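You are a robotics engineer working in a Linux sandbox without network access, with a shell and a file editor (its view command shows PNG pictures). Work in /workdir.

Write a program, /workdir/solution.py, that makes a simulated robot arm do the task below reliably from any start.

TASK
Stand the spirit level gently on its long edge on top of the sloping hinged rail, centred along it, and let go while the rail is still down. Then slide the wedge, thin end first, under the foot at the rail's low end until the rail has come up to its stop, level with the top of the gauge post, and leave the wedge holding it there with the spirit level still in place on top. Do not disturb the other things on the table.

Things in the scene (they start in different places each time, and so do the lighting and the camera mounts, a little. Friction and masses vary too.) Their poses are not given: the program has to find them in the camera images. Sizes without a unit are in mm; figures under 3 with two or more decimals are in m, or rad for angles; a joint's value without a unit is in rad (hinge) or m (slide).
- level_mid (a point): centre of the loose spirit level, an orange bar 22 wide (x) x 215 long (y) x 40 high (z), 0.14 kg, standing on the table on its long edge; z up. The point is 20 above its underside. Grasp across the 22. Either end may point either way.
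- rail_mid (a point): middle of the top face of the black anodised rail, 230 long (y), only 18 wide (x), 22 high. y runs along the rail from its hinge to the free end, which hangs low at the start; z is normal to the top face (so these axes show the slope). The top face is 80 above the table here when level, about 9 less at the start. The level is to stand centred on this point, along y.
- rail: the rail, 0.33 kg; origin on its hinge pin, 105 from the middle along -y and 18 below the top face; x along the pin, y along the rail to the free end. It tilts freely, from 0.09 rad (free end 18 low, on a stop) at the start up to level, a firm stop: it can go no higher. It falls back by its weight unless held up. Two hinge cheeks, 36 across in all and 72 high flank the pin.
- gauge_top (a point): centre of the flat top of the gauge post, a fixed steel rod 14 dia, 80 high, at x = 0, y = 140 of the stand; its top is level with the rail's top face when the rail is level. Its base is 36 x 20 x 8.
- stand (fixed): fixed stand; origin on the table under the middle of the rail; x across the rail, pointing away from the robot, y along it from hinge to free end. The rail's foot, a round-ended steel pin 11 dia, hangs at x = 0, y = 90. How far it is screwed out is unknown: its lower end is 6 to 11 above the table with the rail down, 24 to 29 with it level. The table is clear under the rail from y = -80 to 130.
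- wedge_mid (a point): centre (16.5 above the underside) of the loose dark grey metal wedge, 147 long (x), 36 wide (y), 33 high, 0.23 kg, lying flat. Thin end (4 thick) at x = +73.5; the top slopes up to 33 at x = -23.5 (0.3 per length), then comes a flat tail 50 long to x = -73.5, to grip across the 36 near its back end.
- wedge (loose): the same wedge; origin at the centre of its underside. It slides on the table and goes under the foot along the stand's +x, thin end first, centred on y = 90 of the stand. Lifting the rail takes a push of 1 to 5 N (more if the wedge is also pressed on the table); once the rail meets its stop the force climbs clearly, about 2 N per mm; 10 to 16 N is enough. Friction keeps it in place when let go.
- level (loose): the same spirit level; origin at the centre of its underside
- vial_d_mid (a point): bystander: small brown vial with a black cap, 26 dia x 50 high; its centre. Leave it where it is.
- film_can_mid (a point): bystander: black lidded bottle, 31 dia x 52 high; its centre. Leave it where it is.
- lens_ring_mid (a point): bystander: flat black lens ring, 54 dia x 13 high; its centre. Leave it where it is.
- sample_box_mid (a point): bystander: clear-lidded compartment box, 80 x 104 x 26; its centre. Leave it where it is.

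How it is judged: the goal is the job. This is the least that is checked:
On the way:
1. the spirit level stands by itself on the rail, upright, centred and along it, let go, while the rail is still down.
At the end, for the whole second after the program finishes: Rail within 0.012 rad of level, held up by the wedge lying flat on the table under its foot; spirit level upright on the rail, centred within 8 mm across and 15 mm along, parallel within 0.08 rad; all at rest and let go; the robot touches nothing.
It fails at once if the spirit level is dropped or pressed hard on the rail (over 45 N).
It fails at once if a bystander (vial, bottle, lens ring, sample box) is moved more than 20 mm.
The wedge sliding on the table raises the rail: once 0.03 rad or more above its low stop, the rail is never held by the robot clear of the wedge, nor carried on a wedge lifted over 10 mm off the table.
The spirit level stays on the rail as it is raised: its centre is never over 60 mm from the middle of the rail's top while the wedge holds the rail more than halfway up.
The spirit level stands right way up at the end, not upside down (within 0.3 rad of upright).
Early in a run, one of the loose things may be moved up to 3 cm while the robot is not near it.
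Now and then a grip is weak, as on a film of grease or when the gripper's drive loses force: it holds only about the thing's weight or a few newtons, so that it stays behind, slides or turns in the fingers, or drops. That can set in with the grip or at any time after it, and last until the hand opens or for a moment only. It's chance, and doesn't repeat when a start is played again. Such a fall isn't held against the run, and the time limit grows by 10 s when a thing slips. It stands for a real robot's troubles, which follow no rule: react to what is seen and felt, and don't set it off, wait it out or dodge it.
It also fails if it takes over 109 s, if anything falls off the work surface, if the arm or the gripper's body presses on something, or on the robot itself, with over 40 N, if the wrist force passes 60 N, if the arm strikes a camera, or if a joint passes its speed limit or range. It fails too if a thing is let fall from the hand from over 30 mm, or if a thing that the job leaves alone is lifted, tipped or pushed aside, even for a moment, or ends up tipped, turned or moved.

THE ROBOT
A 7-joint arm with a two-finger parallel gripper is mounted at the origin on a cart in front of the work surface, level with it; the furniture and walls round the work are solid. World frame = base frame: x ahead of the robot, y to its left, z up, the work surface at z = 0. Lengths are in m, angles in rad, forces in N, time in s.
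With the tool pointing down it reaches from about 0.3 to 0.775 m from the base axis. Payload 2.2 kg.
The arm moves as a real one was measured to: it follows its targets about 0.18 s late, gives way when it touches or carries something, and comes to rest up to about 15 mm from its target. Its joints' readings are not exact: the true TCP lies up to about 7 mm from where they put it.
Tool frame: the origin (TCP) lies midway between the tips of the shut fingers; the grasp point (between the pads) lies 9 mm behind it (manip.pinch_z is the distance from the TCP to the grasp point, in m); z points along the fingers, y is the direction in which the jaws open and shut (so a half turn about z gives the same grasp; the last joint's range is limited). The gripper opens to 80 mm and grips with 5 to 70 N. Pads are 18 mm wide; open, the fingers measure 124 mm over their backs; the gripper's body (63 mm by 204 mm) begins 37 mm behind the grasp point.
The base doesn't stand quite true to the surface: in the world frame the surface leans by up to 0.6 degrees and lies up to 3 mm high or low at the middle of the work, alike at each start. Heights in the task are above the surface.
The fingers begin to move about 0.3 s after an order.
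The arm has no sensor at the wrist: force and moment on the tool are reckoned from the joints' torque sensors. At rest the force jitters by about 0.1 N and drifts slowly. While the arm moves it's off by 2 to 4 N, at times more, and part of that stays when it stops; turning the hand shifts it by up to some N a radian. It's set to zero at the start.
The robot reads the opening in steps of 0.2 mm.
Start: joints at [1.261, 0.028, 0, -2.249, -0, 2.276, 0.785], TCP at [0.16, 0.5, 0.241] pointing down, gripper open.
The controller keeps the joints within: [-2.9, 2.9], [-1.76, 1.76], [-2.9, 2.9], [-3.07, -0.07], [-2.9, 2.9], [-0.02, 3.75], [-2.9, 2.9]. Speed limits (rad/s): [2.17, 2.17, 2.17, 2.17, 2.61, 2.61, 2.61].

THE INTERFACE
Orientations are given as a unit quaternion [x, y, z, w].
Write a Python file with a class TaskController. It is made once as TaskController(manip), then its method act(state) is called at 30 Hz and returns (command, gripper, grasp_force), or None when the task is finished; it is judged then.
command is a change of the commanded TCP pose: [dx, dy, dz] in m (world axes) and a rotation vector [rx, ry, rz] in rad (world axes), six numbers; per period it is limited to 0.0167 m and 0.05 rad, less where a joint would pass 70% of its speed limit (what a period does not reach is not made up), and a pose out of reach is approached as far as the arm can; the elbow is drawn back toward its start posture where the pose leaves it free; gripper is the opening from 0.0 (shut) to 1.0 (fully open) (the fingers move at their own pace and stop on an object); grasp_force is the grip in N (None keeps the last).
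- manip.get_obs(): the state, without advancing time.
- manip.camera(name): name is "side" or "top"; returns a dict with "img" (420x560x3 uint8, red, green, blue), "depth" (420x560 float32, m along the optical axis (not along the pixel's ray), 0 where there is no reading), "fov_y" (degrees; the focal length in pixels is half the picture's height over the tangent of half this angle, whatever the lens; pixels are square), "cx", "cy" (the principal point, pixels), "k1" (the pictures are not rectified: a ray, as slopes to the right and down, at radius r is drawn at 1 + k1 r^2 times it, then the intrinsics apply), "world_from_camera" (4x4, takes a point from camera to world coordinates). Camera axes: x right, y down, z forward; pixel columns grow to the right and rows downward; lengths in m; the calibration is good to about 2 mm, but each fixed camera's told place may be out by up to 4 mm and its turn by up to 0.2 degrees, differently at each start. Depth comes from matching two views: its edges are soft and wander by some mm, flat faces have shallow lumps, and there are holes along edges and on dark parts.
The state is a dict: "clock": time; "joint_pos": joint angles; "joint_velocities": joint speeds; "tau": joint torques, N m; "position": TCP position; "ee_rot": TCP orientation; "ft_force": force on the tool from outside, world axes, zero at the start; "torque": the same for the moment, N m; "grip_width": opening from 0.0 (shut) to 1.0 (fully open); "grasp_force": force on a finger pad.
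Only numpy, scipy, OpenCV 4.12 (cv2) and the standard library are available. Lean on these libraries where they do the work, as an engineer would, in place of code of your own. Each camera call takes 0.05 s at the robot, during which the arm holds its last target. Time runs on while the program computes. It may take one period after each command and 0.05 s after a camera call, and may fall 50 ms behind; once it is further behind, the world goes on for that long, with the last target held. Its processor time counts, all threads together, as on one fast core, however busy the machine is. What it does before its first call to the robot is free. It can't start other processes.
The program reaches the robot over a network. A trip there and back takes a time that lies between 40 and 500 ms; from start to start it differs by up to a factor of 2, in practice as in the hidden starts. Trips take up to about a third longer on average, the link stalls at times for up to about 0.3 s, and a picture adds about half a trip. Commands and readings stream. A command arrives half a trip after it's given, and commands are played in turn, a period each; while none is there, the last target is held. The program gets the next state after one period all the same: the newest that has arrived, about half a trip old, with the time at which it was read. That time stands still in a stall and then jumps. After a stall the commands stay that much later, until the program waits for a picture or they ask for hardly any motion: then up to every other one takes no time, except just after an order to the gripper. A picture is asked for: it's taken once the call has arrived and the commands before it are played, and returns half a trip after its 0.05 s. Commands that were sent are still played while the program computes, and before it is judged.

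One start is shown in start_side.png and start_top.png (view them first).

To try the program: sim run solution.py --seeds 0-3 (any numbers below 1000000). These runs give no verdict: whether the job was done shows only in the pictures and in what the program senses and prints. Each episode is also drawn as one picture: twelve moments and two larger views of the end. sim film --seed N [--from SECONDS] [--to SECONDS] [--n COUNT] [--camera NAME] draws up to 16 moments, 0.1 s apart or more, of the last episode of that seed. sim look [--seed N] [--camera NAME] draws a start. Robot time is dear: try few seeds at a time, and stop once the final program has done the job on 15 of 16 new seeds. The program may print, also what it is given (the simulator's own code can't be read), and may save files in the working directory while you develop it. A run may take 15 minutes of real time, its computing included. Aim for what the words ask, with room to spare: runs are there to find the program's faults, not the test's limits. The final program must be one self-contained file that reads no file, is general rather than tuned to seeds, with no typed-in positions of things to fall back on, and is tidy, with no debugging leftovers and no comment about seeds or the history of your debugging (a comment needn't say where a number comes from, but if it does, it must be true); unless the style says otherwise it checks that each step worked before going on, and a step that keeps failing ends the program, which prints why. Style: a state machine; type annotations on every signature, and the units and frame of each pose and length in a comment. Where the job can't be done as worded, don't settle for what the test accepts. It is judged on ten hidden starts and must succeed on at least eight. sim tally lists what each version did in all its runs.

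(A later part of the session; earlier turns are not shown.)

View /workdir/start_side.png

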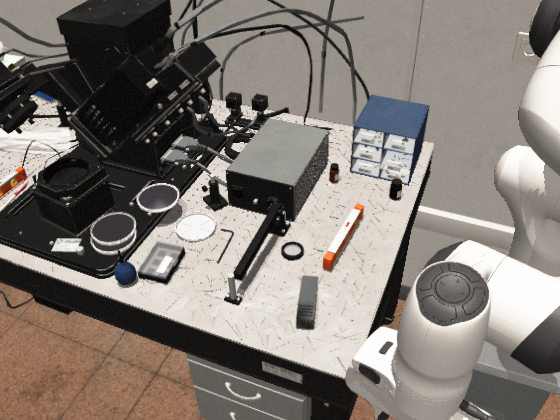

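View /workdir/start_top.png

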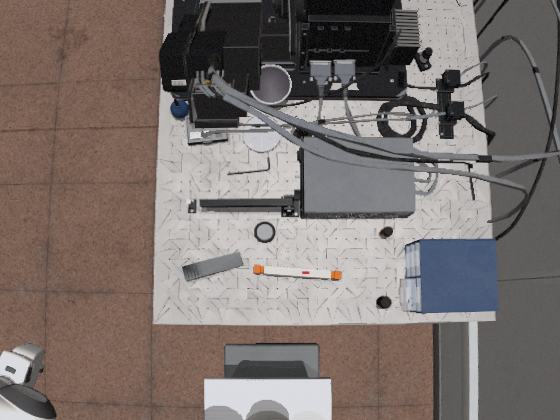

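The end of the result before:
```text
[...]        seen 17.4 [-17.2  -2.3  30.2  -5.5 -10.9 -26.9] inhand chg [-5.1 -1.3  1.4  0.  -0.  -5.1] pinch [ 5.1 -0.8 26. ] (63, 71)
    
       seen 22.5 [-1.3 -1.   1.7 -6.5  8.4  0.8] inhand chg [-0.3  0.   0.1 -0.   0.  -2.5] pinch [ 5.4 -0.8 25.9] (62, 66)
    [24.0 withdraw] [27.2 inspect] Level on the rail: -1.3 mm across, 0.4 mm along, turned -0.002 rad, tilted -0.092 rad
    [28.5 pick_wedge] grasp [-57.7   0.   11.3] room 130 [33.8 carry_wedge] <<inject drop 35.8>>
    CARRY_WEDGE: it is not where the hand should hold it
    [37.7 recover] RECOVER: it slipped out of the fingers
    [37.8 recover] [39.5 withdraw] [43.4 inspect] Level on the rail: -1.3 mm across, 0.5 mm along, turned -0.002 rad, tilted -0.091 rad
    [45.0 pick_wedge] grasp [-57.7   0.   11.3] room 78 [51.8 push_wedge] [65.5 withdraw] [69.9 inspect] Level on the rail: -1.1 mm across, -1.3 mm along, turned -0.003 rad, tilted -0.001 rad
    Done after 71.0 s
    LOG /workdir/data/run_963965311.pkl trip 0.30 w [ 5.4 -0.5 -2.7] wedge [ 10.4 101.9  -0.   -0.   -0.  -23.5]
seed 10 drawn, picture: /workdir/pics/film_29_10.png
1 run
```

```bash
cd /workdir; python3 dev/lg.py 798453667 "sheet(L,[8,10],70,3)"; cp pics/s.png pics/a.png; python3 dev/lg.py 830746814 "sheet(L,[8,10],70,3,(.53,.05,.02))"; cp pics/s.png pics/b.png;python3 dev/lg.py 898621410 "sheet(L,[14,16],70,3);curves(L,33,70)"; cp pics/s.png pics/cc.png; python3 dev/lg.py 963965311 "sheet(L,[16,18],70,3)"; python3 -c "
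import cv2,numpy as np
cv2.imwrite('pics/s.png',np.vstack([cv2.imread('pics/%s.png'%n) for n in ('a','b','cc','s')]))"
```

View /workdir/pics/s.png

View /workdir/pics/c.png

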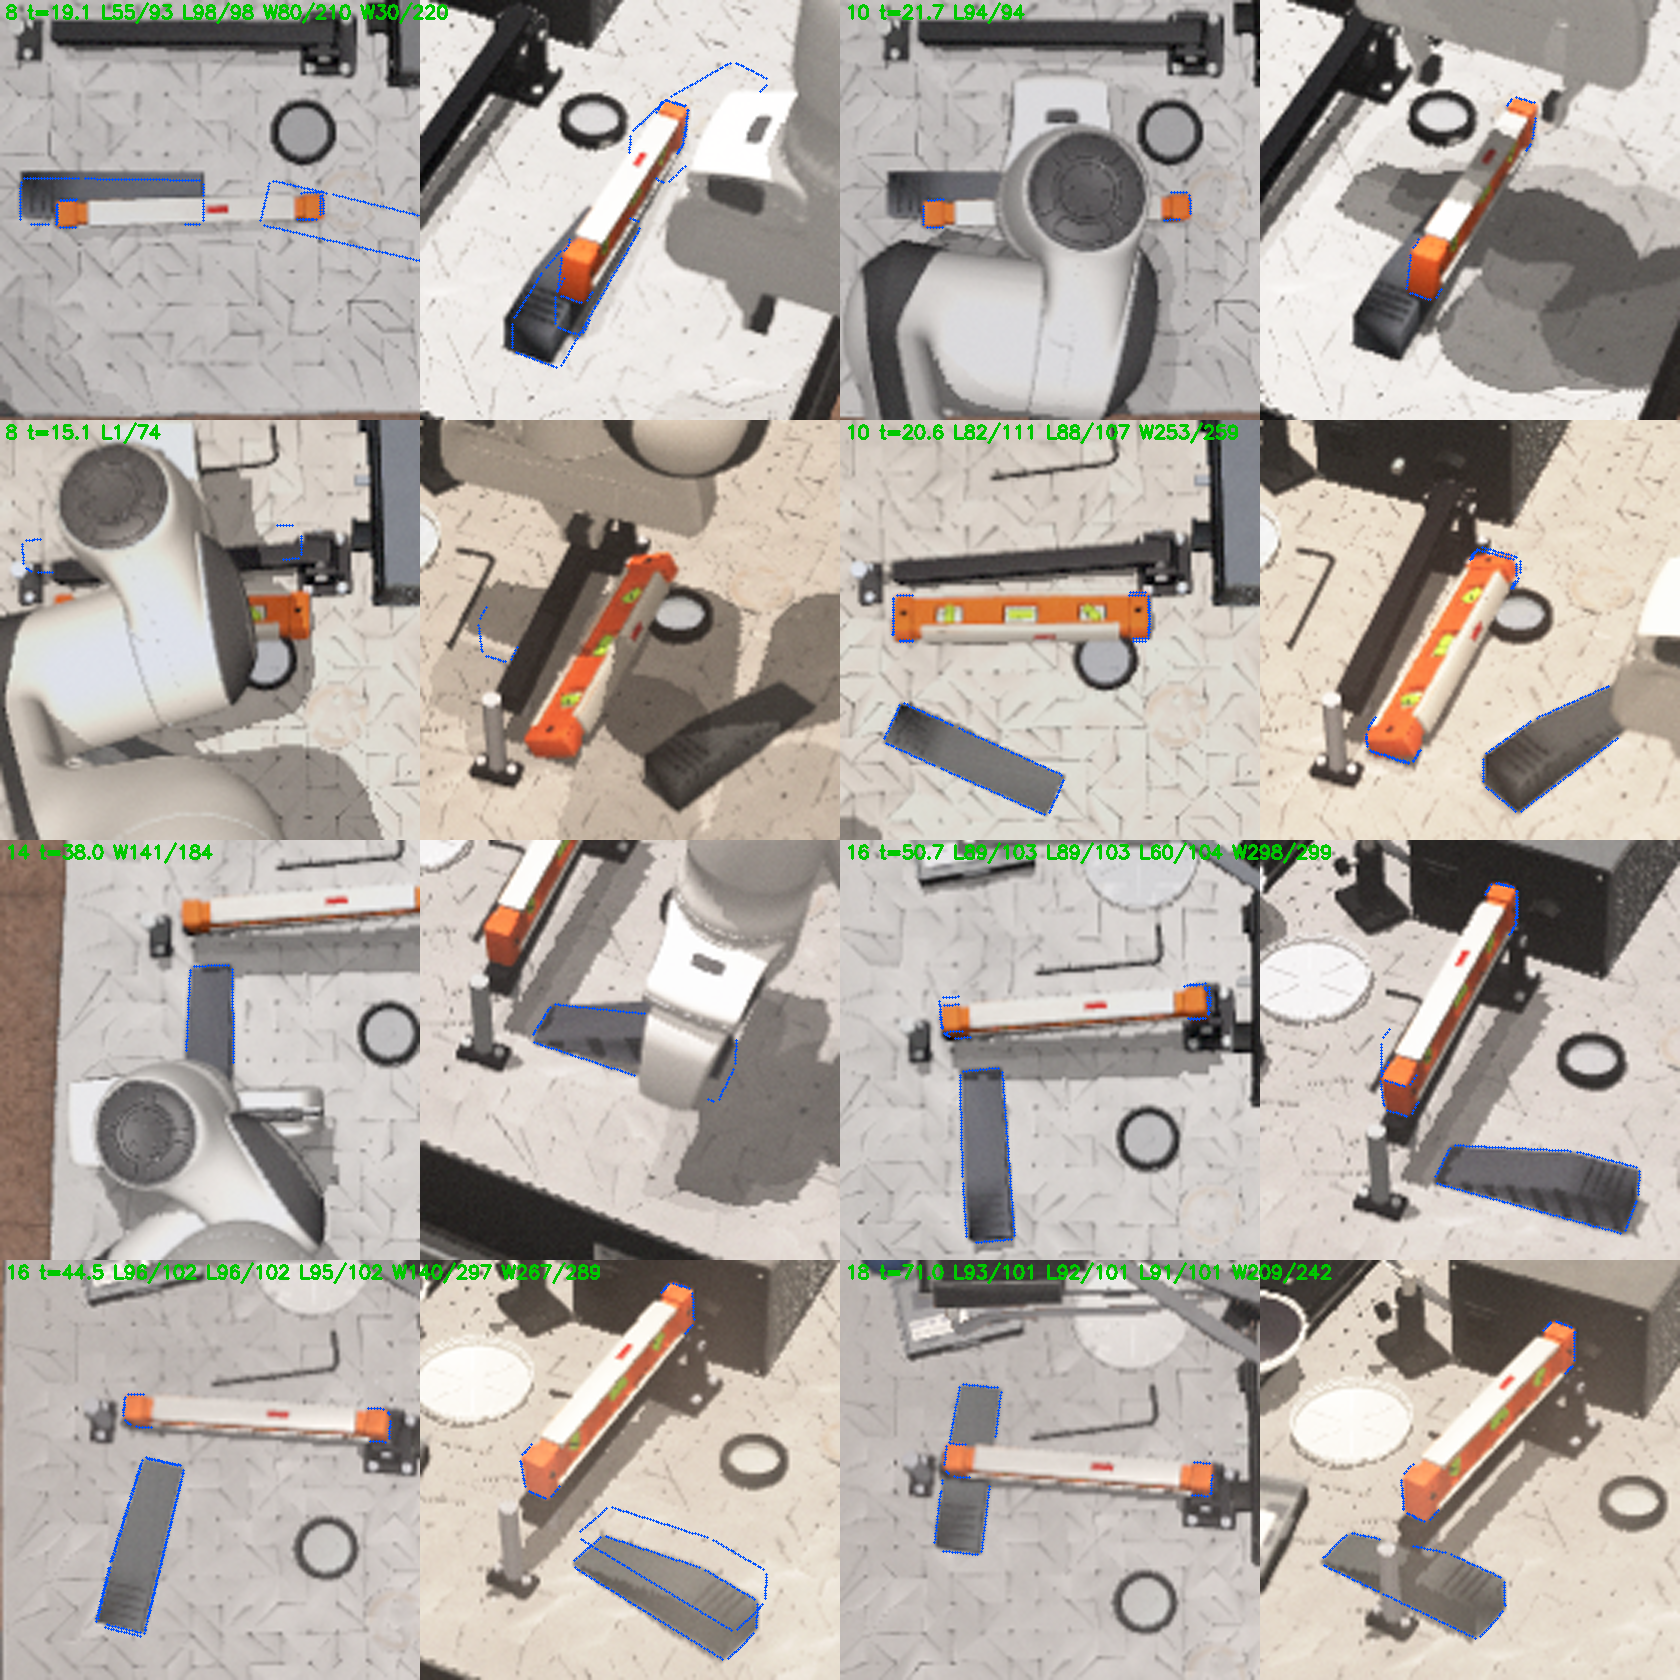

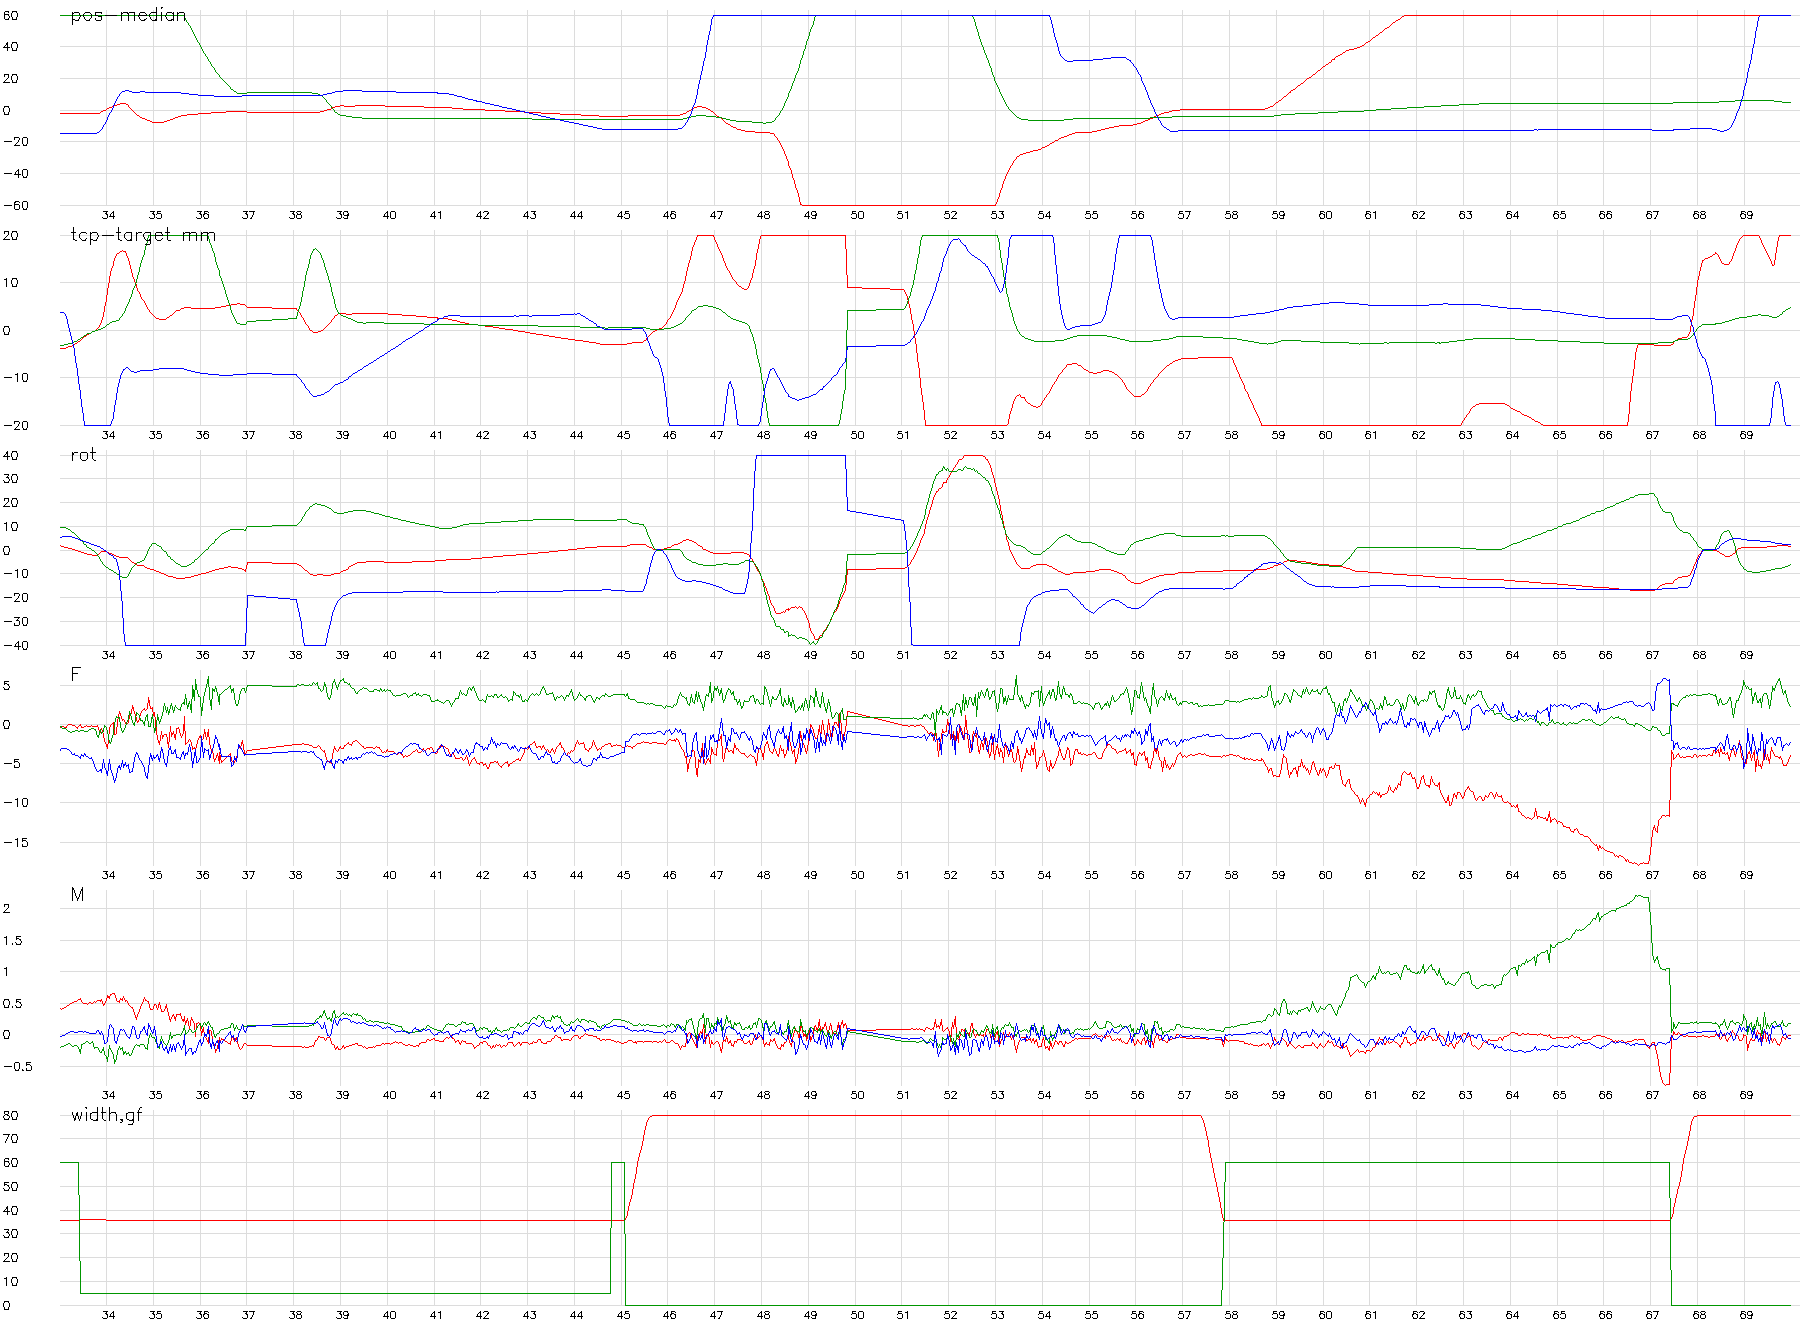

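```bash
cd /workdir; python3 - <<'E'
import sys,glob,pickle; sys.path[:0]=['.','dev']
from lg import *
for f in sorted(glob.glob('data/run_*.pkl')):
    L=pickle.load(open(f,'rb'));t=[e[0] for e in L['ev'] if e[1]=='pick_wedge']
    if not t: continue
    W=[x for x in L['fits'] if x[1]=='W' and x[0]>2 and x[4]>180 and L['shots'][x[0]-1][1]<t[0]+.1]
    print(f[-13:],difference(W[-1][3],W[0][3])[[0,1,5]]*1000)
E
python3 - <<'E'
exec(open('/workdir/dev/ed.py').read())
between("@dataclass(frozen=True)\nclass Shape","def stand_relief",'''@dataclass(frozen=True)
class Shape:
    """A convex solid whose outline shows in a picture."""
    corners: Array                       # m, the thing's own frame
    channel: str                         # picture channel that falls from inside to outside
    blind: tuple[float, float] = (0, 0)  # m, own frame: range of y in which it has no contrast


# The rail's hinge end is black on black.  Of the level only the end caps are orange all over; they
# are rounded, so the box is a little smaller than the level.
RAIL = Shape(box((-0.009, 0.009), (-RAIL_HALF_LENGTH, RAIL_HALF_LENGTH), (-0.022, 0)), "dark",
             blind=(-np.inf, -0.07))
LEVEL = Shape(box((-0.0102, 0.0102), (-0.1065, 0.1065), (0.002, 0.038)), "orange",
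              blind=(-0.091, 0.091))
WEDGE = Shape(np.vstack([box((-WEDGE_HALF_LENGTH,), (-0.018, 0.018), (0, WEDGE_HEIGHT)),
                         box((-0.0235,), (-0.018, 0.018), (WEDGE_HEIGHT,)),
                         box((WEDGE_HALF_LENGTH,), (-0.018, 0.018), (0, WEDGE_TIP))]), "dark")


''')
rep("    keep = shape.shows(points)\n","    keep = (points[:, 1] <= shape.blind[0]) | (points[:, 1] >= shape.blind[1])\n")
rep('''    rise_x, rise_y, height = least_squares(lambda p: terms @ p - points[:, 2], np.zeros(3),
                                           lambda p: terms, loss="cauchy", f_scale=0.004).x
''','''
    def misfit(plane: Array) -> Array:
        return terms @ plane - points[:, 2]

    rise_x, rise_y, height = least_squares(misfit, np.zeros(3), loss="cauchy", f_scale=0.004).x
''')
rep('''                   key=lambda found: found.matched)''','''                   key=attrgetter("matched"))''')
rep('''        return max((fit(views, LEVEL, guess, UNROLLED) for guess in guesses),
                   key=attrgetter("matched"))''','''        return max((fit(views, LEVEL, guess, UNROLLED) for guess in guesses), key=attrgetter("matched"))''')
rep("from typing import","from operator import attrgetter\nfrom typing import")
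rep('''        across = max((sign * axis for axis in held[:3, :3].T for sign in (1, -1)), key=lambda a: a[1])
''','''        axes = np.vstack([held[:3, :3].T, -held[:3, :3].T])
        across = axes[axes[:, 1].argmax()]  # the thing's axis that lies nearest the jaws' direction
''')
# arm set-up
between("    def __init__(self, state: dict[str, Any], world_from_table","        self.forces: deque",'''    def __init__(self, state: dict[str, Any]) -> None:
        self.world_from_table = np.eye(4)             # pose of the table frame, m, world frame
        self.trip = 0.5                               # s, over the network and back
''')
between("    def recalibrate(","    def resync",'''    def recalibrate(self, correction: Array) -> None:
        """Take in that the TCP's true pose is `correction` (m, rad) times its pose as read so far."""
        self.world_from_table = self.world_from_table @ inv(correction)
        self.tcp, self.target = correction @ self.tcp, correction @ self.target

''')
rep("        self.arm: Arm\n","        self.arm = Arm(manip.get_obs())\n")
rep('''        if hasattr(self, "arm"):
            self.arm.update(state)
''','''        self.arm.update(state)
''')
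rep("        start = self.manip.get_obs()\n","")
rep('''        trip = float(np.clip((times[1] - times[0] - 0.05) / 1.5, 0.05, 0.5))
        self.arm = Arm(start, table, trip)
''','''        self.arm.recalibrate(inv(table))
        # A picture takes 0.05 s and one and a half trips.
        self.arm.trip = float(np.clip((times[1] - times[0] - 0.05) / 1.5, 0.05, 0.5))
''')
rep("arm.recalibrate(arm.tcp[:3, 1] * self.in_hand[1, 3])  # the jaws hold it centred","arm.recalibrate(pose(arm.tcp[:3, 1] * self.in_hand[1, 3]))  # the jaws hold it centred")
between("    def touch_down(","    def release(",'''    def touch_down(self, lowest: float, press: float, speed: float = 0.007) -> Motion:
        """Lower at `speed` (m/s) until the force has risen by `press` (N), then ease off.  Returns
        whether that happened before the TCP sank to the height `lowest` (m)."""
        in_air = [force[2] for force in self.forces]
        while self.force[2] - np.median(in_air) < press:
            if self.tcp[2, 3] < lowest or self.target[2, 3] < lowest - 0.025:
                return False
            if len(in_air) < 40:
                in_air.append(self.forces[-1][2])
            yield from self.send(np.r_[-UP * speed * PERIOD, 0, 0, 0])
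        overshoot = speed * (self.trip + SERVO_LAG) + (press - 3.0) / STIFFNESS
        yield from self.move(raised(self.target, overshoot), guarded=False)
        return True

    def grip(self, width: float, force: float) -> Motion:
        """Close with `force` (N) on a thing `width` (m) wide and check that it is held firmly."""
        for _ in range(2):
            self.opening, self.grip_force = 0.0, force
            yield from self.pause(0.45)
            for _ in range(15):
                before = self.width
                yield from self.hold(0.12)
                if before < JAW_SPAN - 0.004 and before - self.width < 0.0005:
                    break
            if abs(self.width - width) > 0.005:
                raise Setback(f"the fingers closed to {self.width * 1000:.0f} mm")
            if self.state["grasp_force"] > force / 3:
                self.held_width = width
                return
            print("The grip is weak; opening the hand")
            yield from self.release()
        raise Setback("the grip stays weak")

''')
rep("LEVEL_HOVER = pose((-0.008, 0, 0.030))   # m, rail-top frame: where the level is lined up",
    "LEVEL_HOVER = pose((0, 0, 0.030))  # m, rail-top frame: where the level is lined up")
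rep('''        """Line the level up over the rail by sight, lower it by feel, and let go once it is right.
        The last move is always away from the robot and down, so that no joint reverses."""''',
'''        """Line the level up over the rail by sight, lower it by feel, and let go once it is seen
        to stand there.  The picture decides, since a weak grip passes on too little force."""''')
rep('''            # If it has slipped it may hang askew: a firmer touch lays it flat on the rail.
            yield from arm.touch_down(goal[2, 3] - 0.02, 7.0 if slipped else 3.2)
''','''            if slipped:  # it may hang askew: a firmer touch lays it flat on the rail
                flat = min(goal[2, 3], (seat @ inv(as_gripped))[2, 3])
                yield from arm.touch_down(flat - 0.006, 7.0)
            else:
                yield from arm.touch_down(goal[2, 3] - 0.006, 3.2)
''')
rep("self.see_held(LEVEL, (0.006, 0.009, 0.018))","self.see_held(LEVEL, (0.006, 0.009, 0.024))")
rep("self.see_held(LEVEL, (0.012, 0.024, 0.024))","self.see_held(LEVEL, (0.015, 0.024, 0.024))")
rep('''            yield from arm.move(self.hand_for(seat @ LEVEL_HOVER), 0.05)
            yield from arm.pause()
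''','''            yield from arm.pause()
''')
rep("yield from arm.move(raised(arm.tcp, 0.015), 0.05)","yield from arm.move(raised(arm.tcp, 0.02), 0.05)")
rep('''        self.wedge = arm.tcp @ self.in_hand
        self.wedge = self.see_held(WEDGE, (0.018, 0.009, 0.006))
''','''        self.wedge = expected = arm.tcp @ self.in_hand
        self.wedge = self.see_held(WEDGE, (0.018, 0.009, 0.006))
        if expected[2, 3] - self.wedge[2, 3] > 0.010:
            raise Setback("the wedge has drooped in the fingers")
''')
rep('''        self.unloaded = np.mean(arm.forces, 0)
        self.unloaded[2] = WEDGE_WEIGHT + (yield from arm.touch_down(goal[2, 3] - 0.015, 5.0))
''','''        self.unloaded = np.mean(arm.forces, 0) + WEDGE_WEIGHT * UP
        if not (yield from arm.touch_down(self.picked_at[2, 3] - 0.007, 5.0)):
            raise Setback("the table was not felt under the wedge")
''')
rep('''        _, aside, _, _, _, turn = offset(self.wedge, self.stand @ WEDGE_START)
        line = displaced(arm.tcp, np.r_[-aside * self.stand[:3, 1], 0, 0, -turn])
''','''        x, y, _, _, _, turn = offset(arm.tcp @ self.in_hand, self.stand)  # m and rad, stand frame
        straighten = pose((x, FOOT_Y, 0), (0, 0, -turn)) @ pose((-x, -y, 0))
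        line = self.stand @ straighten @ to_stand @ arm.tcp  # TCP pose with the wedge dead in line
        if abs(turn) > 0.05 or abs(y - FOOT_Y) > 0.005:
            yield from arm.shift(line, 0.02)
''')
rep('''        if self.seated and self.sag < 0.011:
            return State.DONE
''','''        if self.seated and self.sag < 0.011:
            return State.DONE
        if self.seated and self.arm.clock > TIME_LIMIT - 27:
            raise Hopeless("the rail's stop was felt but it looks low, with no time to push again")
''')
rep("TRIES = 4                # of each step\n","TRIES = 4                # of each step\nTIME_LIMIT = 109.0       # s\n")
between("    def run(self)","    # ---- helpers",'''    def run(self) -> Motion:
        """Go from state to state; a setback leads to RECOVER and a fresh look at the scene."""
        state, failures, visits = State.SURVEY, Counter(), Counter()
        while state is not State.DONE:
            visits[state] += 1
            try:
                if failures[state] >= TRIES or (state in PICKS and visits[state] > TRIES):
                    raise Hopeless(f"{TRIES} tries did not work")
                state = yield from getattr(self, state.name.lower())()
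            except Hopeless as why:
                print(f"Giving up in {state.name}: {why}")
                return
            except Setback as why:
                print(f"{state.name}: {why}")
                failures[state] += 1
                state = state if state in (State.SURVEY, State.INSPECT) else State.RECOVER
        print(f"Done after {self.arm.clock:.1f} s")

''')
rep('''    DONE = auto()

''','''    DONE = auto()


PICKS = (State.PICK_LEVEL, State.PICK_WEDGE)

''')
rep('''            yield from arm.touch_down(self.picked_at[2, 3] - 0.015, 6.0, 0.012)''','''            yield from arm.touch_down(self.picked_at[2, 3] - 0.006, 6.0, 0.012)''')
rep('''        yield from arm.pause(0.1)
        if arm.held_width ==''','''        if arm.width < 0.012:
            arm.held_width = None
        yield from arm.pause(0.1)
        if arm.held_width ==''')
rep('''        if self.level[:3, 1] @ self.stand[:3, 1] < 0:
            self.in_hand = self.in_hand @ HALF_TURN  # either end may point either way
''','''        if self.level[:3, 1] @ self.stand[:3, 1] < 0:  # either end may point either way
            self.in_hand = self.in_hand @ HALF_TURN
''')
save()
E
python3 dev/off.py | cut -c1-150 | head -3; sed -n '/^PARK/,$p' solution.py; awk 'length>104{print FILENAME": "FNR": "length}' solution.py
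```

```text
111967682.pkl [ 0. -0.  0.]
473374453.pkl [ 0.  -0.  -0.1]
476750784.pkl [-0. -0. -0.]
481237295.pkl [ 0.  -0.   0.7]
500096894.pkl [-0.  -0.  -0.8]
669229830.pkl [-0.   0.1 -0.8]
669787925.pkl [ 0.   0.  -0.5]
671520091.pkl [ 0.  -0.   0.7]
674617819.pkl [-0.   0.  -0.9]
798453667.pkl [22.6  7.9 -2.9]
898621410.pkl [-0.   0.  -0.2]
963965311.pkl [-14.    9.9   3. ]
[ 607.3   61.1 -145.8] [ 432.  -198.6    0.     0.     0.  -275.4] PICK_LEVEL [0. 0.] 14 14 [-57.7   0. ] 106 106 1.46 0.59
[ 592.    64.3 -119.5] [ 430.8 -177.     0.     0.     0.   103.6] PICK_LEVEL [-0. -0.] 19 19 [-57.7   0. ] 68 68 1.51 0.54
[578.6  56.7  29.7] [ 422.6 -134.8    0.     0.     0.    55.9] PICK_LEVEL [0. 0.] 25 25 [-57.7  -6. ] 10 5 1.48 0.54
PARK = pose((0.25, 0.27, 0.19), (0, 0, np.pi / 2)) @ POINT_DOWN  # TCP, out of the cameras' way
CLEAR_HEIGHT = 0.138     # m, TCP: over the level on the rail, yet under the overhang behind it
TRAVEL_HEIGHT = 0.165    # m, TCP of the empty hand
BESIDE_RAIL = -0.072     # m, x in the stand frame up to which it may rise or sink beside the rail
FRONT_OF_RAIL = -0.13    # m, x in the stand frame up to which the hand may travel high
HAND_MARGIN = 0.010      # m of room wanted round the hand at a grasp
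LEVEL_GRIP = (LEVEL_WIDTH, 40.0)  # width (m), force (N)
WEDGE_GRIP = (0.036, 60.0)
LEVEL_HOVER = pose((0, 0, 0.030))  # m, rail-top frame: where the level is lined up
WEDGE_HOVER = pose((-0.008, 0.012, 0.026))  # m, from WEDGE_START: where the wedge is lined up
WEDGE_START = pose((-0.098, FOOT_Y, 0))  # m, stand frame: thin end just short of the foot
WEDGE_LEAN = 0.15        # rad the hand leans back from the rail; much more straightens the wrist
WEDGE_WEIGHT = 2.3       # N
NEAREST_PINCH = -0.041   # m, x in the stand frame of the grasp point with the hand still clear
SEATED_FORCE = 12.0      # N of push that shows the rail is on its stop
TRIES = 4                # of each step
TIME_LIMIT = 109.0       # s

# Poses (m, the thing's frame) of the grasp point, best first.  An offset across makes room for the
# hand; the closing jaws then draw the thing over.
LEVEL_GRASPS = [pose((across, along, 0.025), (0, 0, np.pi / 2)) @ POINT_DOWN
                for along in (0, 0.02, -0.02) for across in (0, -0.007, 0.007, -0.014, 0.014, -0.02, 0.02)]
WEDGE_GRASPS = [pose((along, across, 0.020), (0, -WEDGE_LEAN, 0)) @ POINT_DOWN
                for along in (-0.059, -0.035, -0.015) for across in (0, -0.006, 0.006, -0.012, 0.012)]


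class State(Enum):
    SURVEY = auto()
    INSPECT = auto()
    PICK_LEVEL = auto()
    CARRY_LEVEL = auto()
    SET_LEVEL = auto()
    PICK_WEDGE = auto()
    CARRY_WEDGE = auto()
    PUSH_WEDGE = auto()
    WITHDRAW = auto()
    RECOVER = auto()
    DONE = auto()


PICKS = (State.PICK_LEVEL, State.PICK_WEDGE)


class TaskController:
    """State machine: each state is a generator of commands that returns the next state."""

    def __init__(self, manip: Any) -> None:
        self.manip = manip
        self.pinch = pose((0, 0, manip.pinch_z))      # m, the TCP in the frame of the grasp point
        self.arm = Arm(manip.get_obs())
        self.table_from_told: dict[str, Array] = {}   # correction of each camera's told pose
        self.stand = np.eye(4)                        # poses as last known
        self.level = np.eye(4)
        self.wedge = np.eye(4)
        self.sag = RAIL_SAG                           # rad, of the rail below level
        self.scene = np.empty((0, 3))                 # m, points on all that stands on the table
        self.in_hand = np.eye(4)                      # m, pose of the held thing in the tool frame
        self.picked_at = np.eye(4)                    # TCP pose at the last grip
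        self.unloaded = np.zeros(3)                   # N, force read with the wedge resting, unpushed
        self.tilt_error = 0.0                         # rad, in the level's tilt as seen on the rail
        self.pushed = False                           # whether the rail may have left its low stop
        self.seated = False                           # whether the rail's stop has been felt
        self.steps = self.run()

    def act(self, state: dict[str, Any]) -> Optional[tuple[Array, float, float]]:
        self.arm.update(state)
        command = next(self.steps, None)
        return None if command is None else (command, self.arm.opening, self.arm.grip_force)

    def run(self) -> Motion:
        """Go from state to state; a setback leads to RECOVER and a fresh look at the scene."""
        state, failures, visits = State.SURVEY, Counter(), Counter()
        while state is not State.DONE:
            visits[state] += 1
            try:
                if failures[state] >= TRIES or (state in PICKS and visits[state] > TRIES):
                    raise Hopeless(f"{TRIES} tries did not work")
                state = yield from getattr(self, state.name.lower())()
            except Hopeless as why:
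                print(f"Giving up in {state.name}: {why}")
                return
            except Setback as why:
                print(f"{state.name}: {why}")
                failures[state] += 1
                state = state if state in (State.SURVEY, State.INSPECT) else State.RECOVER
        print(f"Done after {self.arm.clock:.1f} s")

    # ---- helpers

    def look(self) -> tuple[View, View]:
        """Fresh top and side views."""
        shots = {name: self.manip.camera(name) for name in ("top", "side")}
        self.arm.update(self.manip.get_obs())
        top, side = (View(shot, self.table_from_told[name]) for name, shot in shots.items())
        return top, side

    def see_held(self, shape: Shape, spread: Sequence[float]) -> Array:
        """Pose of the held thing, looked for within `spread` (m, own axes) of where it should be;
        updates where it sits in the hand."""
        views = self.look()
        guess = search(views, shape, self.arm.tcp @ self.in_hand, spread)
        seen = fit(views, shape, guess, HELD, (5, 4, 3, 2))
        if not seen.good:
            raise Setback("it is not where the hand should hold it")
        self.in_hand = inv(self.arm.tcp) @ seen.pose
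        return seen.pose

    def hand_for(self, thing: Array) -> Array:
        """TCP pose that puts the held thing at the pose `thing`."""
        return thing @ inv(self.in_hand)

    def drawn_back(self, tcp: Array, limit: float = FRONT_OF_RAIL) -> Array:
        """A TCP pose, drawn back from the rail until its x in the stand frame is at most `limit` (m)."""
        excess = max((inv(self.stand) @ tcp)[0, 3] - limit, 0)
        return pose(-excess * self.stand[:3, 0]) @ tcp

    def seat(self) -> Array:
        """Pose in which the level stands centred on the rail."""
        return self.stand @ rail_top(self.sag)

    def wedge_is_lined_up(self) -> bool:
        """Whether the wedge points at the foot, with its thin end near or under it."""
        ahead, aside, _ = apply(inv(self.wedge) @ self.stand, (0, FOOT_Y, 0))
        turn = offset(self.wedge, self.stand)[5]
        return -0.03 < ahead < WEDGE_HALF_LENGTH + 0.045 and abs(aside) < 0.013 and abs(turn) < 0.25

    def obstacles_to(self, shape: Shape, thing: Array) -> Array:
        """The scene's points (m) near a thing, without its own."""
        local = apply(inv(thing), self.scene)
        low, high = shape.corners.min(0) - 0.012, shape.corners.max(0) + 0.012
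        own = ((local > low) & (local < high)).all(1)
        return self.scene[~own & (norm(local, axis=1) < 0.25)]

    def choose_grasp(self, thing: Array, grasps: Sequence[Array], obstacles: Array) -> Array:
        """TCP pose of the first grasp with room for the hand, or else of the roomiest, turned the
        way round that keeps the last joint well within its range."""
        room, tcp = -np.inf, thing
        for grasp in grasps:
            gap = clearance(thing @ grasp @ self.pinch, obstacles)
            if gap > room + 0.002:
                room, tcp = gap, thing @ grasp @ self.pinch
            if room >= HAND_MARGIN:
                break
        if room < -0.004:
            raise Hopeless("there is no room for the hand")
        easiest = np.arctan2(tcp[1, 3], tcp[0, 3]) + 1.6  # rad, heading of the tool's x axis
        return nearest_way_round(tcp, (np.cos(easiest), np.sin(easiest), 0))

    def take(self, thing: Array, goal: Array, grip: tuple[float, float]) -> Motion:
        """Come down to the TCP pose `goal` and grip a thing, which the jaws centre and square."""
        arm = self.arm
        yield from arm.shift(goal, 0.05)
        yield from arm.settle(goal, 0.003)
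        yield from arm.grip(*grip)
        held = inv(arm.tcp) @ thing
        axes = np.vstack([held[:3, :3].T, -held[:3, :3].T])
        across = axes[axes[:, 1].argmax()]  # the thing's axis that lies nearest the jaws' direction
        self.in_hand = pose(rotvec=np.cross(across, (0, 1, 0))) @ held
        self.in_hand[1, 3] = 0
        self.picked_at = arm.tcp

    # ---- states

    def survey(self) -> Motion:
        """Find the table and the stand, and bring the two cameras into agreement on the rail."""
        shots, times = {}, []
        for name in ("top", "side"):
            shots[name] = self.manip.camera(name)
            times.append(self.manip.get_obs()["clock"])
        tables = {name: find_table(View(shot, np.eye(4))) for name, shot in shots.items()}
        top, side = (View(shots[name], inv(tables[name])) for name in ("top", "side"))

        wedge = fit([top], WEDGE, find_wedge(top), FLAT)
        guess = search([side], WEDGE, wedge.pose, (0.018, 0.018, 0))
        rough = wedge.pose[:3, 3] - fit([side], WEDGE, guess, FLAT).pose[:3, 3]
        side = View(shots["side"], pose(rough) @ inv(tables["side"]))
        both = fit([top, side], RAIL, find_rail(top), FLAT, (4, 3, 2)).pose
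        from_top, from_side = (fit([view], RAIL, both, FLAT, (2,)) for view in (top, side))
        disagreement = rough + from_top.pose[:3, 3] - from_side.pose[:3, 3]  # m
        if not (wedge.good and from_top.good and from_side.good and norm(disagreement) < 0.025):
            raise Setback("the rail and the wedge were not found alike in both pictures")

        self.table_from_told = {"top": pose(-disagreement / 2) @ inv(tables["top"]),
                                "side": pose(disagreement / 2) @ inv(tables["side"])}
        self.stand = pose(-disagreement / 2) @ from_top.pose @ inv(rail_top(RAIL_SAG))
        self.wedge = pose(-disagreement / 2) @ wedge.pose
        table = displaced(tables["top"], difference(tables["side"], tables["top"]) / 2)
        height = apply(table, (*AREA.mean(0), 0))[2]
        table = raised(table, np.clip(height, -0.003, 0.003) - height)  # the surface is within 3 mm
        self.arm.recalibrate(inv(table))
        # A picture takes 0.05 s and one and a half trips.
        self.arm.trip = float(np.clip((times[1] - times[0] - 0.05) / 1.5, 0.05, 0.5))
        yield from self.arm.move(PARK, 0.28)
        return State.INSPECT

    def inspect(self) -> Motion:
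        """With the hand out of the way, see how far the job has got and choose the next step."""
        yield from self.arm.send(STILL)
        views = top, side = self.look()
        self.arm.resync()
        level = find_level(top, side, self.stand)
        if not level.good:
            raise Setback("the level is not to be seen")
        self.level = level.pose
        wedge = fit(views, WEDGE, search(views, WEDGE, self.wedge, (0.1, 0.009, 0)), FLAT, (4, 3, 2))
        if not wedge.good:
            wedge = fit(views, WEDGE, find_wedge(top), FLAT)
        if wedge.good:
            self.wedge = wedge.pose
        points = top.cloud()
        self.scene = points[(points[:, 2] > 0.012) & (points[:, 2] < 0.17)]

        if self.level[2, 2] < 0.8:
            raise Hopeless("the level has fallen on its side")
        across, along, up, tilt, _, turn = offset(self.level, self.stand @ rail_top(0))
        if abs(up) > 0.02:
            return State.PICK_LEVEL
        print(f"Level on the rail: {across * 1000:.1f} mm across, {along * 1000:.1f} mm along, "
              f"turned {turn:.3f} rad, tilted {tilt:.3f} rad")
        if not self.pushed:
            self.tilt_error = float(np.clip(tilt + RAIL_SAG, -0.02, 0.02))
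        self.sag = float(np.clip(self.tilt_error - tilt, 0, RAIL_SAG))
        if abs(across) > 0.006 or abs(along) > 0.012 or abs(turn) > 0.06:
            return State.PICK_LEVEL
        if self.seated and self.sag < 0.011:
            return State.DONE
        if self.seated and self.arm.clock > TIME_LIMIT - 27:
            raise Hopeless("the rail's stop was felt but it looks low, with no time to push again")
        if not wedge.good:
            raise Setback("the wedge is not to be seen lying flat")
        return State.PICK_WEDGE

    def pick_level(self) -> Motion:
        arm = self.arm
        obstacles = self.obstacles_to(LEVEL, self.level)
        goal = self.choose_grasp(self.level, LEVEL_GRASPS, obstacles)
        hover = raised(goal, 0.05)
        if (inv(self.stand) @ hover)[0, 3] > FRONT_OF_RAIL or hover[2, 3] > 0.1:
            yield from arm.move(at_height(self.drawn_back(hover), TRAVEL_HEIGHT))
        yield from arm.move(at_height(hover, CLEAR_HEIGHT))
        yield from arm.pause(0.0)
        views = self.look()  # it may have been moved since it was last seen
        seen = fit(views, LEVEL, search(views, LEVEL, self.level, (0.036, 0.036, 0)), SLID, (3, 2))
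        if not seen.good:
            raise Setback("the level is no longer where it was")
        if norm(seen.pose[:3, 3] - self.level[:3, 3]) > 0.005:
            print("The level has been moved")
            self.level = seen.pose
            goal = self.choose_grasp(self.level, LEVEL_GRASPS, obstacles)
            hover = raised(goal, 0.05)
            yield from arm.move(at_height(hover, CLEAR_HEIGHT))
        yield from arm.move(hover, 0.1)
        yield from arm.settle(hover, 0.005)
        yield from self.take(self.level, goal, LEVEL_GRIP)
        if self.level[:3, 1] @ self.stand[:3, 1] < 0:  # either end may point either way
            self.in_hand = self.in_hand @ HALF_TURN
        return State.CARRY_LEVEL

    def carry_level(self) -> Motion:
        arm = self.arm
        hover = self.hand_for(self.seat() @ LEVEL_HOVER)
        yield from arm.move(at_height(arm.target, hover[2, 3] + 0.006), 0.08)
        if norm(hover[:2, 3] - arm.tcp[:2, 3]) > 0.06:
            yield from arm.move(raised(self.drawn_back(hover), 0.006), 0.16)
        yield from arm.move(hover, 0.12)
        yield from arm.pause()
        return State.SET_LEVEL

    def set_level(self) -> Motion:
        """Line the level up over the rail by sight, lower it by feel, and let go once it is seen
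        to stand there.  The picture decides, since a weak grip passes on too little force."""
        arm, seat, as_gripped = self.arm, self.seat(), self.in_hand
        for _ in range(TRIES):
            self.see_held(LEVEL, (0.015, 0.024, 0.024))
            slipped = abs(offset(self.in_hand, as_gripped)[2]) > 0.008
            goal = self.hand_for(seat)
            above = at_height(goal, arm.tcp[2, 3]) if slipped else raised(goal, 0.008)
            yield from arm.shift(above, 0.04)
            yield from arm.settle(above, 0.002)
            if slipped:  # it may hang askew: a firmer touch lays it flat on the rail
                flat = min(goal[2, 3], (seat @ inv(as_gripped))[2, 3])
                yield from arm.touch_down(flat - 0.006, 7.0)
            else:
                yield from arm.touch_down(goal[2, 3] - 0.006, 3.2)
            yield from arm.pause(0.0)
            self.level = self.see_held(LEVEL, (0.006, 0.009, 0.024))
            across, along, up, _, _, turn = offset(self.level, seat)
            if abs(across) < 0.0035 and abs(along) < 0.008 and abs(turn) < 0.035 and abs(up) < 0.005:
                arm.recalibrate(pose(arm.tcp[:3, 1] * self.in_hand[1, 3]))  # the jaws hold it centred
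                yield from arm.release()
                return State.WITHDRAW
            print(f"The level is {across * 1000:.1f} mm across, {along * 1000:.1f} mm along, "
                  f"{up * 1000:.1f} mm up; trying again")
            yield from arm.move(raised(arm.tcp, 0.02), 0.05)
            yield from arm.pause()
        raise Setback("the level does not line up with the rail")

    def pick_wedge(self) -> Motion:
        arm = self.arm
        self.seated = False
        grasps = WEDGE_GRASPS[:1] if self.wedge_is_lined_up() else WEDGE_GRASPS
        goal = self.choose_grasp(self.wedge, grasps, self.obstacles_to(WEDGE, self.wedge))
        hover = self.drawn_back(goal, BESIDE_RAIL) @ pose((0, 0, -0.045))
        yield from arm.move(hover @ pose((0, 0, -0.09)), 0.2)
        yield from arm.move(hover, 0.1)
        yield from arm.settle(hover, 0.004)
        self.unloaded = arm.force
        yield from self.take(self.wedge, goal, WEDGE_GRIP)
        return State.PUSH_WEDGE if self.wedge_is_lined_up() else State.CARRY_WEDGE

    def carry_wedge(self) -> Motion:
        """Lift the wedge a little, swing it into line with the foot and set it down."""
        arm = self.arm
        start = self.stand @ WEDGE_START
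        hover = self.hand_for(start @ WEDGE_HOVER)
        yield from arm.move(at_height(arm.tcp, hover[2, 3] + 0.008), 0.05)
        yield from arm.move(self.drawn_back(arm.target, min((inv(self.stand) @ hover)[0, 3], -0.14)), 0.08)
        yield from arm.move(raised(hover, 0.006), 0.1)
        yield from arm.pause()
        self.wedge = expected = arm.tcp @ self.in_hand
        self.wedge = self.see_held(WEDGE, (0.018, 0.009, 0.006))
        if expected[2, 3] - self.wedge[2, 3] > 0.010:
            raise Setback("the wedge has drooped in the fingers")
        goal = self.hand_for(start)
        yield from arm.shift(raised(goal, 0.008), 0.04)
        yield from arm.settle(raised(goal, 0.008), 0.003)
        self.unloaded = np.mean(arm.forces, 0) + WEDGE_WEIGHT * UP
        if not (yield from arm.touch_down(self.picked_at[2, 3] - 0.007, 5.0)):
            raise Setback("the table was not felt under the wedge")
        yield from arm.pause(0.0)
        self.wedge = self.see_held(WEDGE, (0.009, 0.006, 0.006))
        if not self.wedge_is_lined_up():
            raise Setback("the wedge is not in line with the foot")
        if not -0.069 < (inv(self.in_hand) @ inv(self.pinch))[0, 3] < -0.054:
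            yield from arm.release()  # take it nearer its back end, or the hand would reach the rail
            goal = nearest_way_round(self.wedge @ WEDGE_GRASPS[0] @ self.pinch, arm.tcp[:3, 0])
            yield from self.take(self.wedge, goal, WEDGE_GRIP)
        return State.PUSH_WEDGE

    def push_wedge(self) -> Motion:
        """Slide the wedge under the foot, pressed lightly on the table, until the force shows that
        the rail is on its stop."""
        arm, to_stand, ahead = self.arm, inv(self.stand), self.stand[:3, 0]
        self.pushed = True
        x, y, _, _, _, turn = offset(arm.tcp @ self.in_hand, self.stand)  # m and rad, stand frame
        straighten = pose((x, FOOT_Y, 0), (0, 0, -turn)) @ pose((-x, -y, 0))
        line = self.stand @ straighten @ to_stand @ arm.tcp  # TCP pose with the wedge dead in line
        if abs(turn) > 0.05 or abs(y - FOOT_Y) > 0.005:
            yield from arm.shift(line, 0.02)
        while (self.unloaded - arm.force) @ ahead < SEATED_FORCE:
            wedge_x = (to_stand @ arm.tcp @ self.in_hand)[0, 3]
            self.wedge = self.stand @ pose((wedge_x, FOOT_Y, 0))
            if (wedge_x > WEDGE_HOME[1] + 0.012
                    or (to_stand @ arm.tcp @ inv(self.pinch))[0, 3] > NEAREST_PINCH):
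                raise Setback("the rail's stop was not felt")
            if (to_stand @ arm.target)[0, 3] > (to_stand @ arm.tcp)[0, 3] + 0.05:
                raise Setback("the arm has stalled")
            error = difference(line, arm.tcp)
            risen = -error[2]
            error[:3] = self.stand[:3, 1] * (error[:3] @ self.stand[:3, 1])
            step = arm.trim(error, 0.0015, 0.8)
            press = arm.force[2] - self.unloaded[2]
            climb = -0.003 if risen > 0.0015 else np.clip(0.6 * (press - 2.5) / STIFFNESS, -0.002, 0.004)
            speed = 0.022 if wedge_x < WEDGE_HOME[0] - 0.018 else 0.006
            step[:3] += (speed * ahead + climb * UP) * PERIOD
            yield from arm.send(step)
        yield from arm.pause(0.1)
        if (to_stand @ arm.tcp @ self.in_hand)[0, 3] < WEDGE_HOME[0] - 0.012:
            raise Setback("the wedge has stuck short of its place")
        self.seated = True
        yield from arm.release()
        return State.WITHDRAW

    def withdraw(self) -> Motion:
        """Draw the open hand back along its fingers, then away from the rail, and park it."""
        arm = self.arm
        start = arm.tcp
        if start[2, 3] < 0.06 and abs(start[:3, 1] @ self.stand[:3, 0]) < 0.3:  # astride the wedge
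            start = self.drawn_back(start, BESIDE_RAIL)
            yield from arm.move(raised(start, 0.006), 0.06, guarded=False)
        rise = CLEAR_HEIGHT - start[2, 3]
        if rise > 0:
            clear = start @ pose((0, 0, rise / start[2, 2]))
            yield from arm.move(raised(clear, 0.003), 0.1, guarded=False)
            until = arm.clock + 2.0
            while arm.tcp[2, 3] < CLEAR_HEIGHT - 0.008:
                if arm.clock > until:
                    raise Setback("the hand does not come clear")
                yield from arm.send(np.r_[UP * 0.004 * PERIOD, 0, 0, 0])
        yield from arm.move(at_height(self.drawn_back(arm.target), TRAVEL_HEIGHT), 0.15)
        yield from arm.move(PARK, 0.25)
        return State.INSPECT

    def recover(self) -> Motion:
        """Put down whatever is still held, the level where it came from, and open the hand."""
        arm = self.arm
        if arm.width < 0.012:
            arm.held_width = None
        yield from arm.pause(0.1)
        if arm.held_width == LEVEL_WIDTH and norm(difference(arm.tcp, self.picked_at)[:2]) > 0.02:
            yield from arm.move(at_height(arm.tcp, CLEAR_HEIGHT - 0.01), 0.08)
            if self.picked_at[2, 3] < 0.06:
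                yield from arm.move(self.drawn_back(arm.target), 0.12)
            yield from arm.move(at_height(self.picked_at, arm.target[2, 3]), 0.16)
        if arm.held_width is not None and arm.tcp[2, 3] > self.picked_at[2, 3] + 0.006:
            yield from arm.move(at_height(arm.target, min(arm.tcp[2, 3], self.picked_at[2, 3] + 0.03)), 0.06)
            yield from arm.pause()
            yield from arm.touch_down(self.picked_at[2, 3] - 0.006, 6.0, 0.012)
        yield from arm.release()
        return State.WITHDRAW
solution.py: 600: 107
solution.py: 691: 105
solution.py: 895: 107
solution.py: 941: 105
solution.py: 984: 109
```

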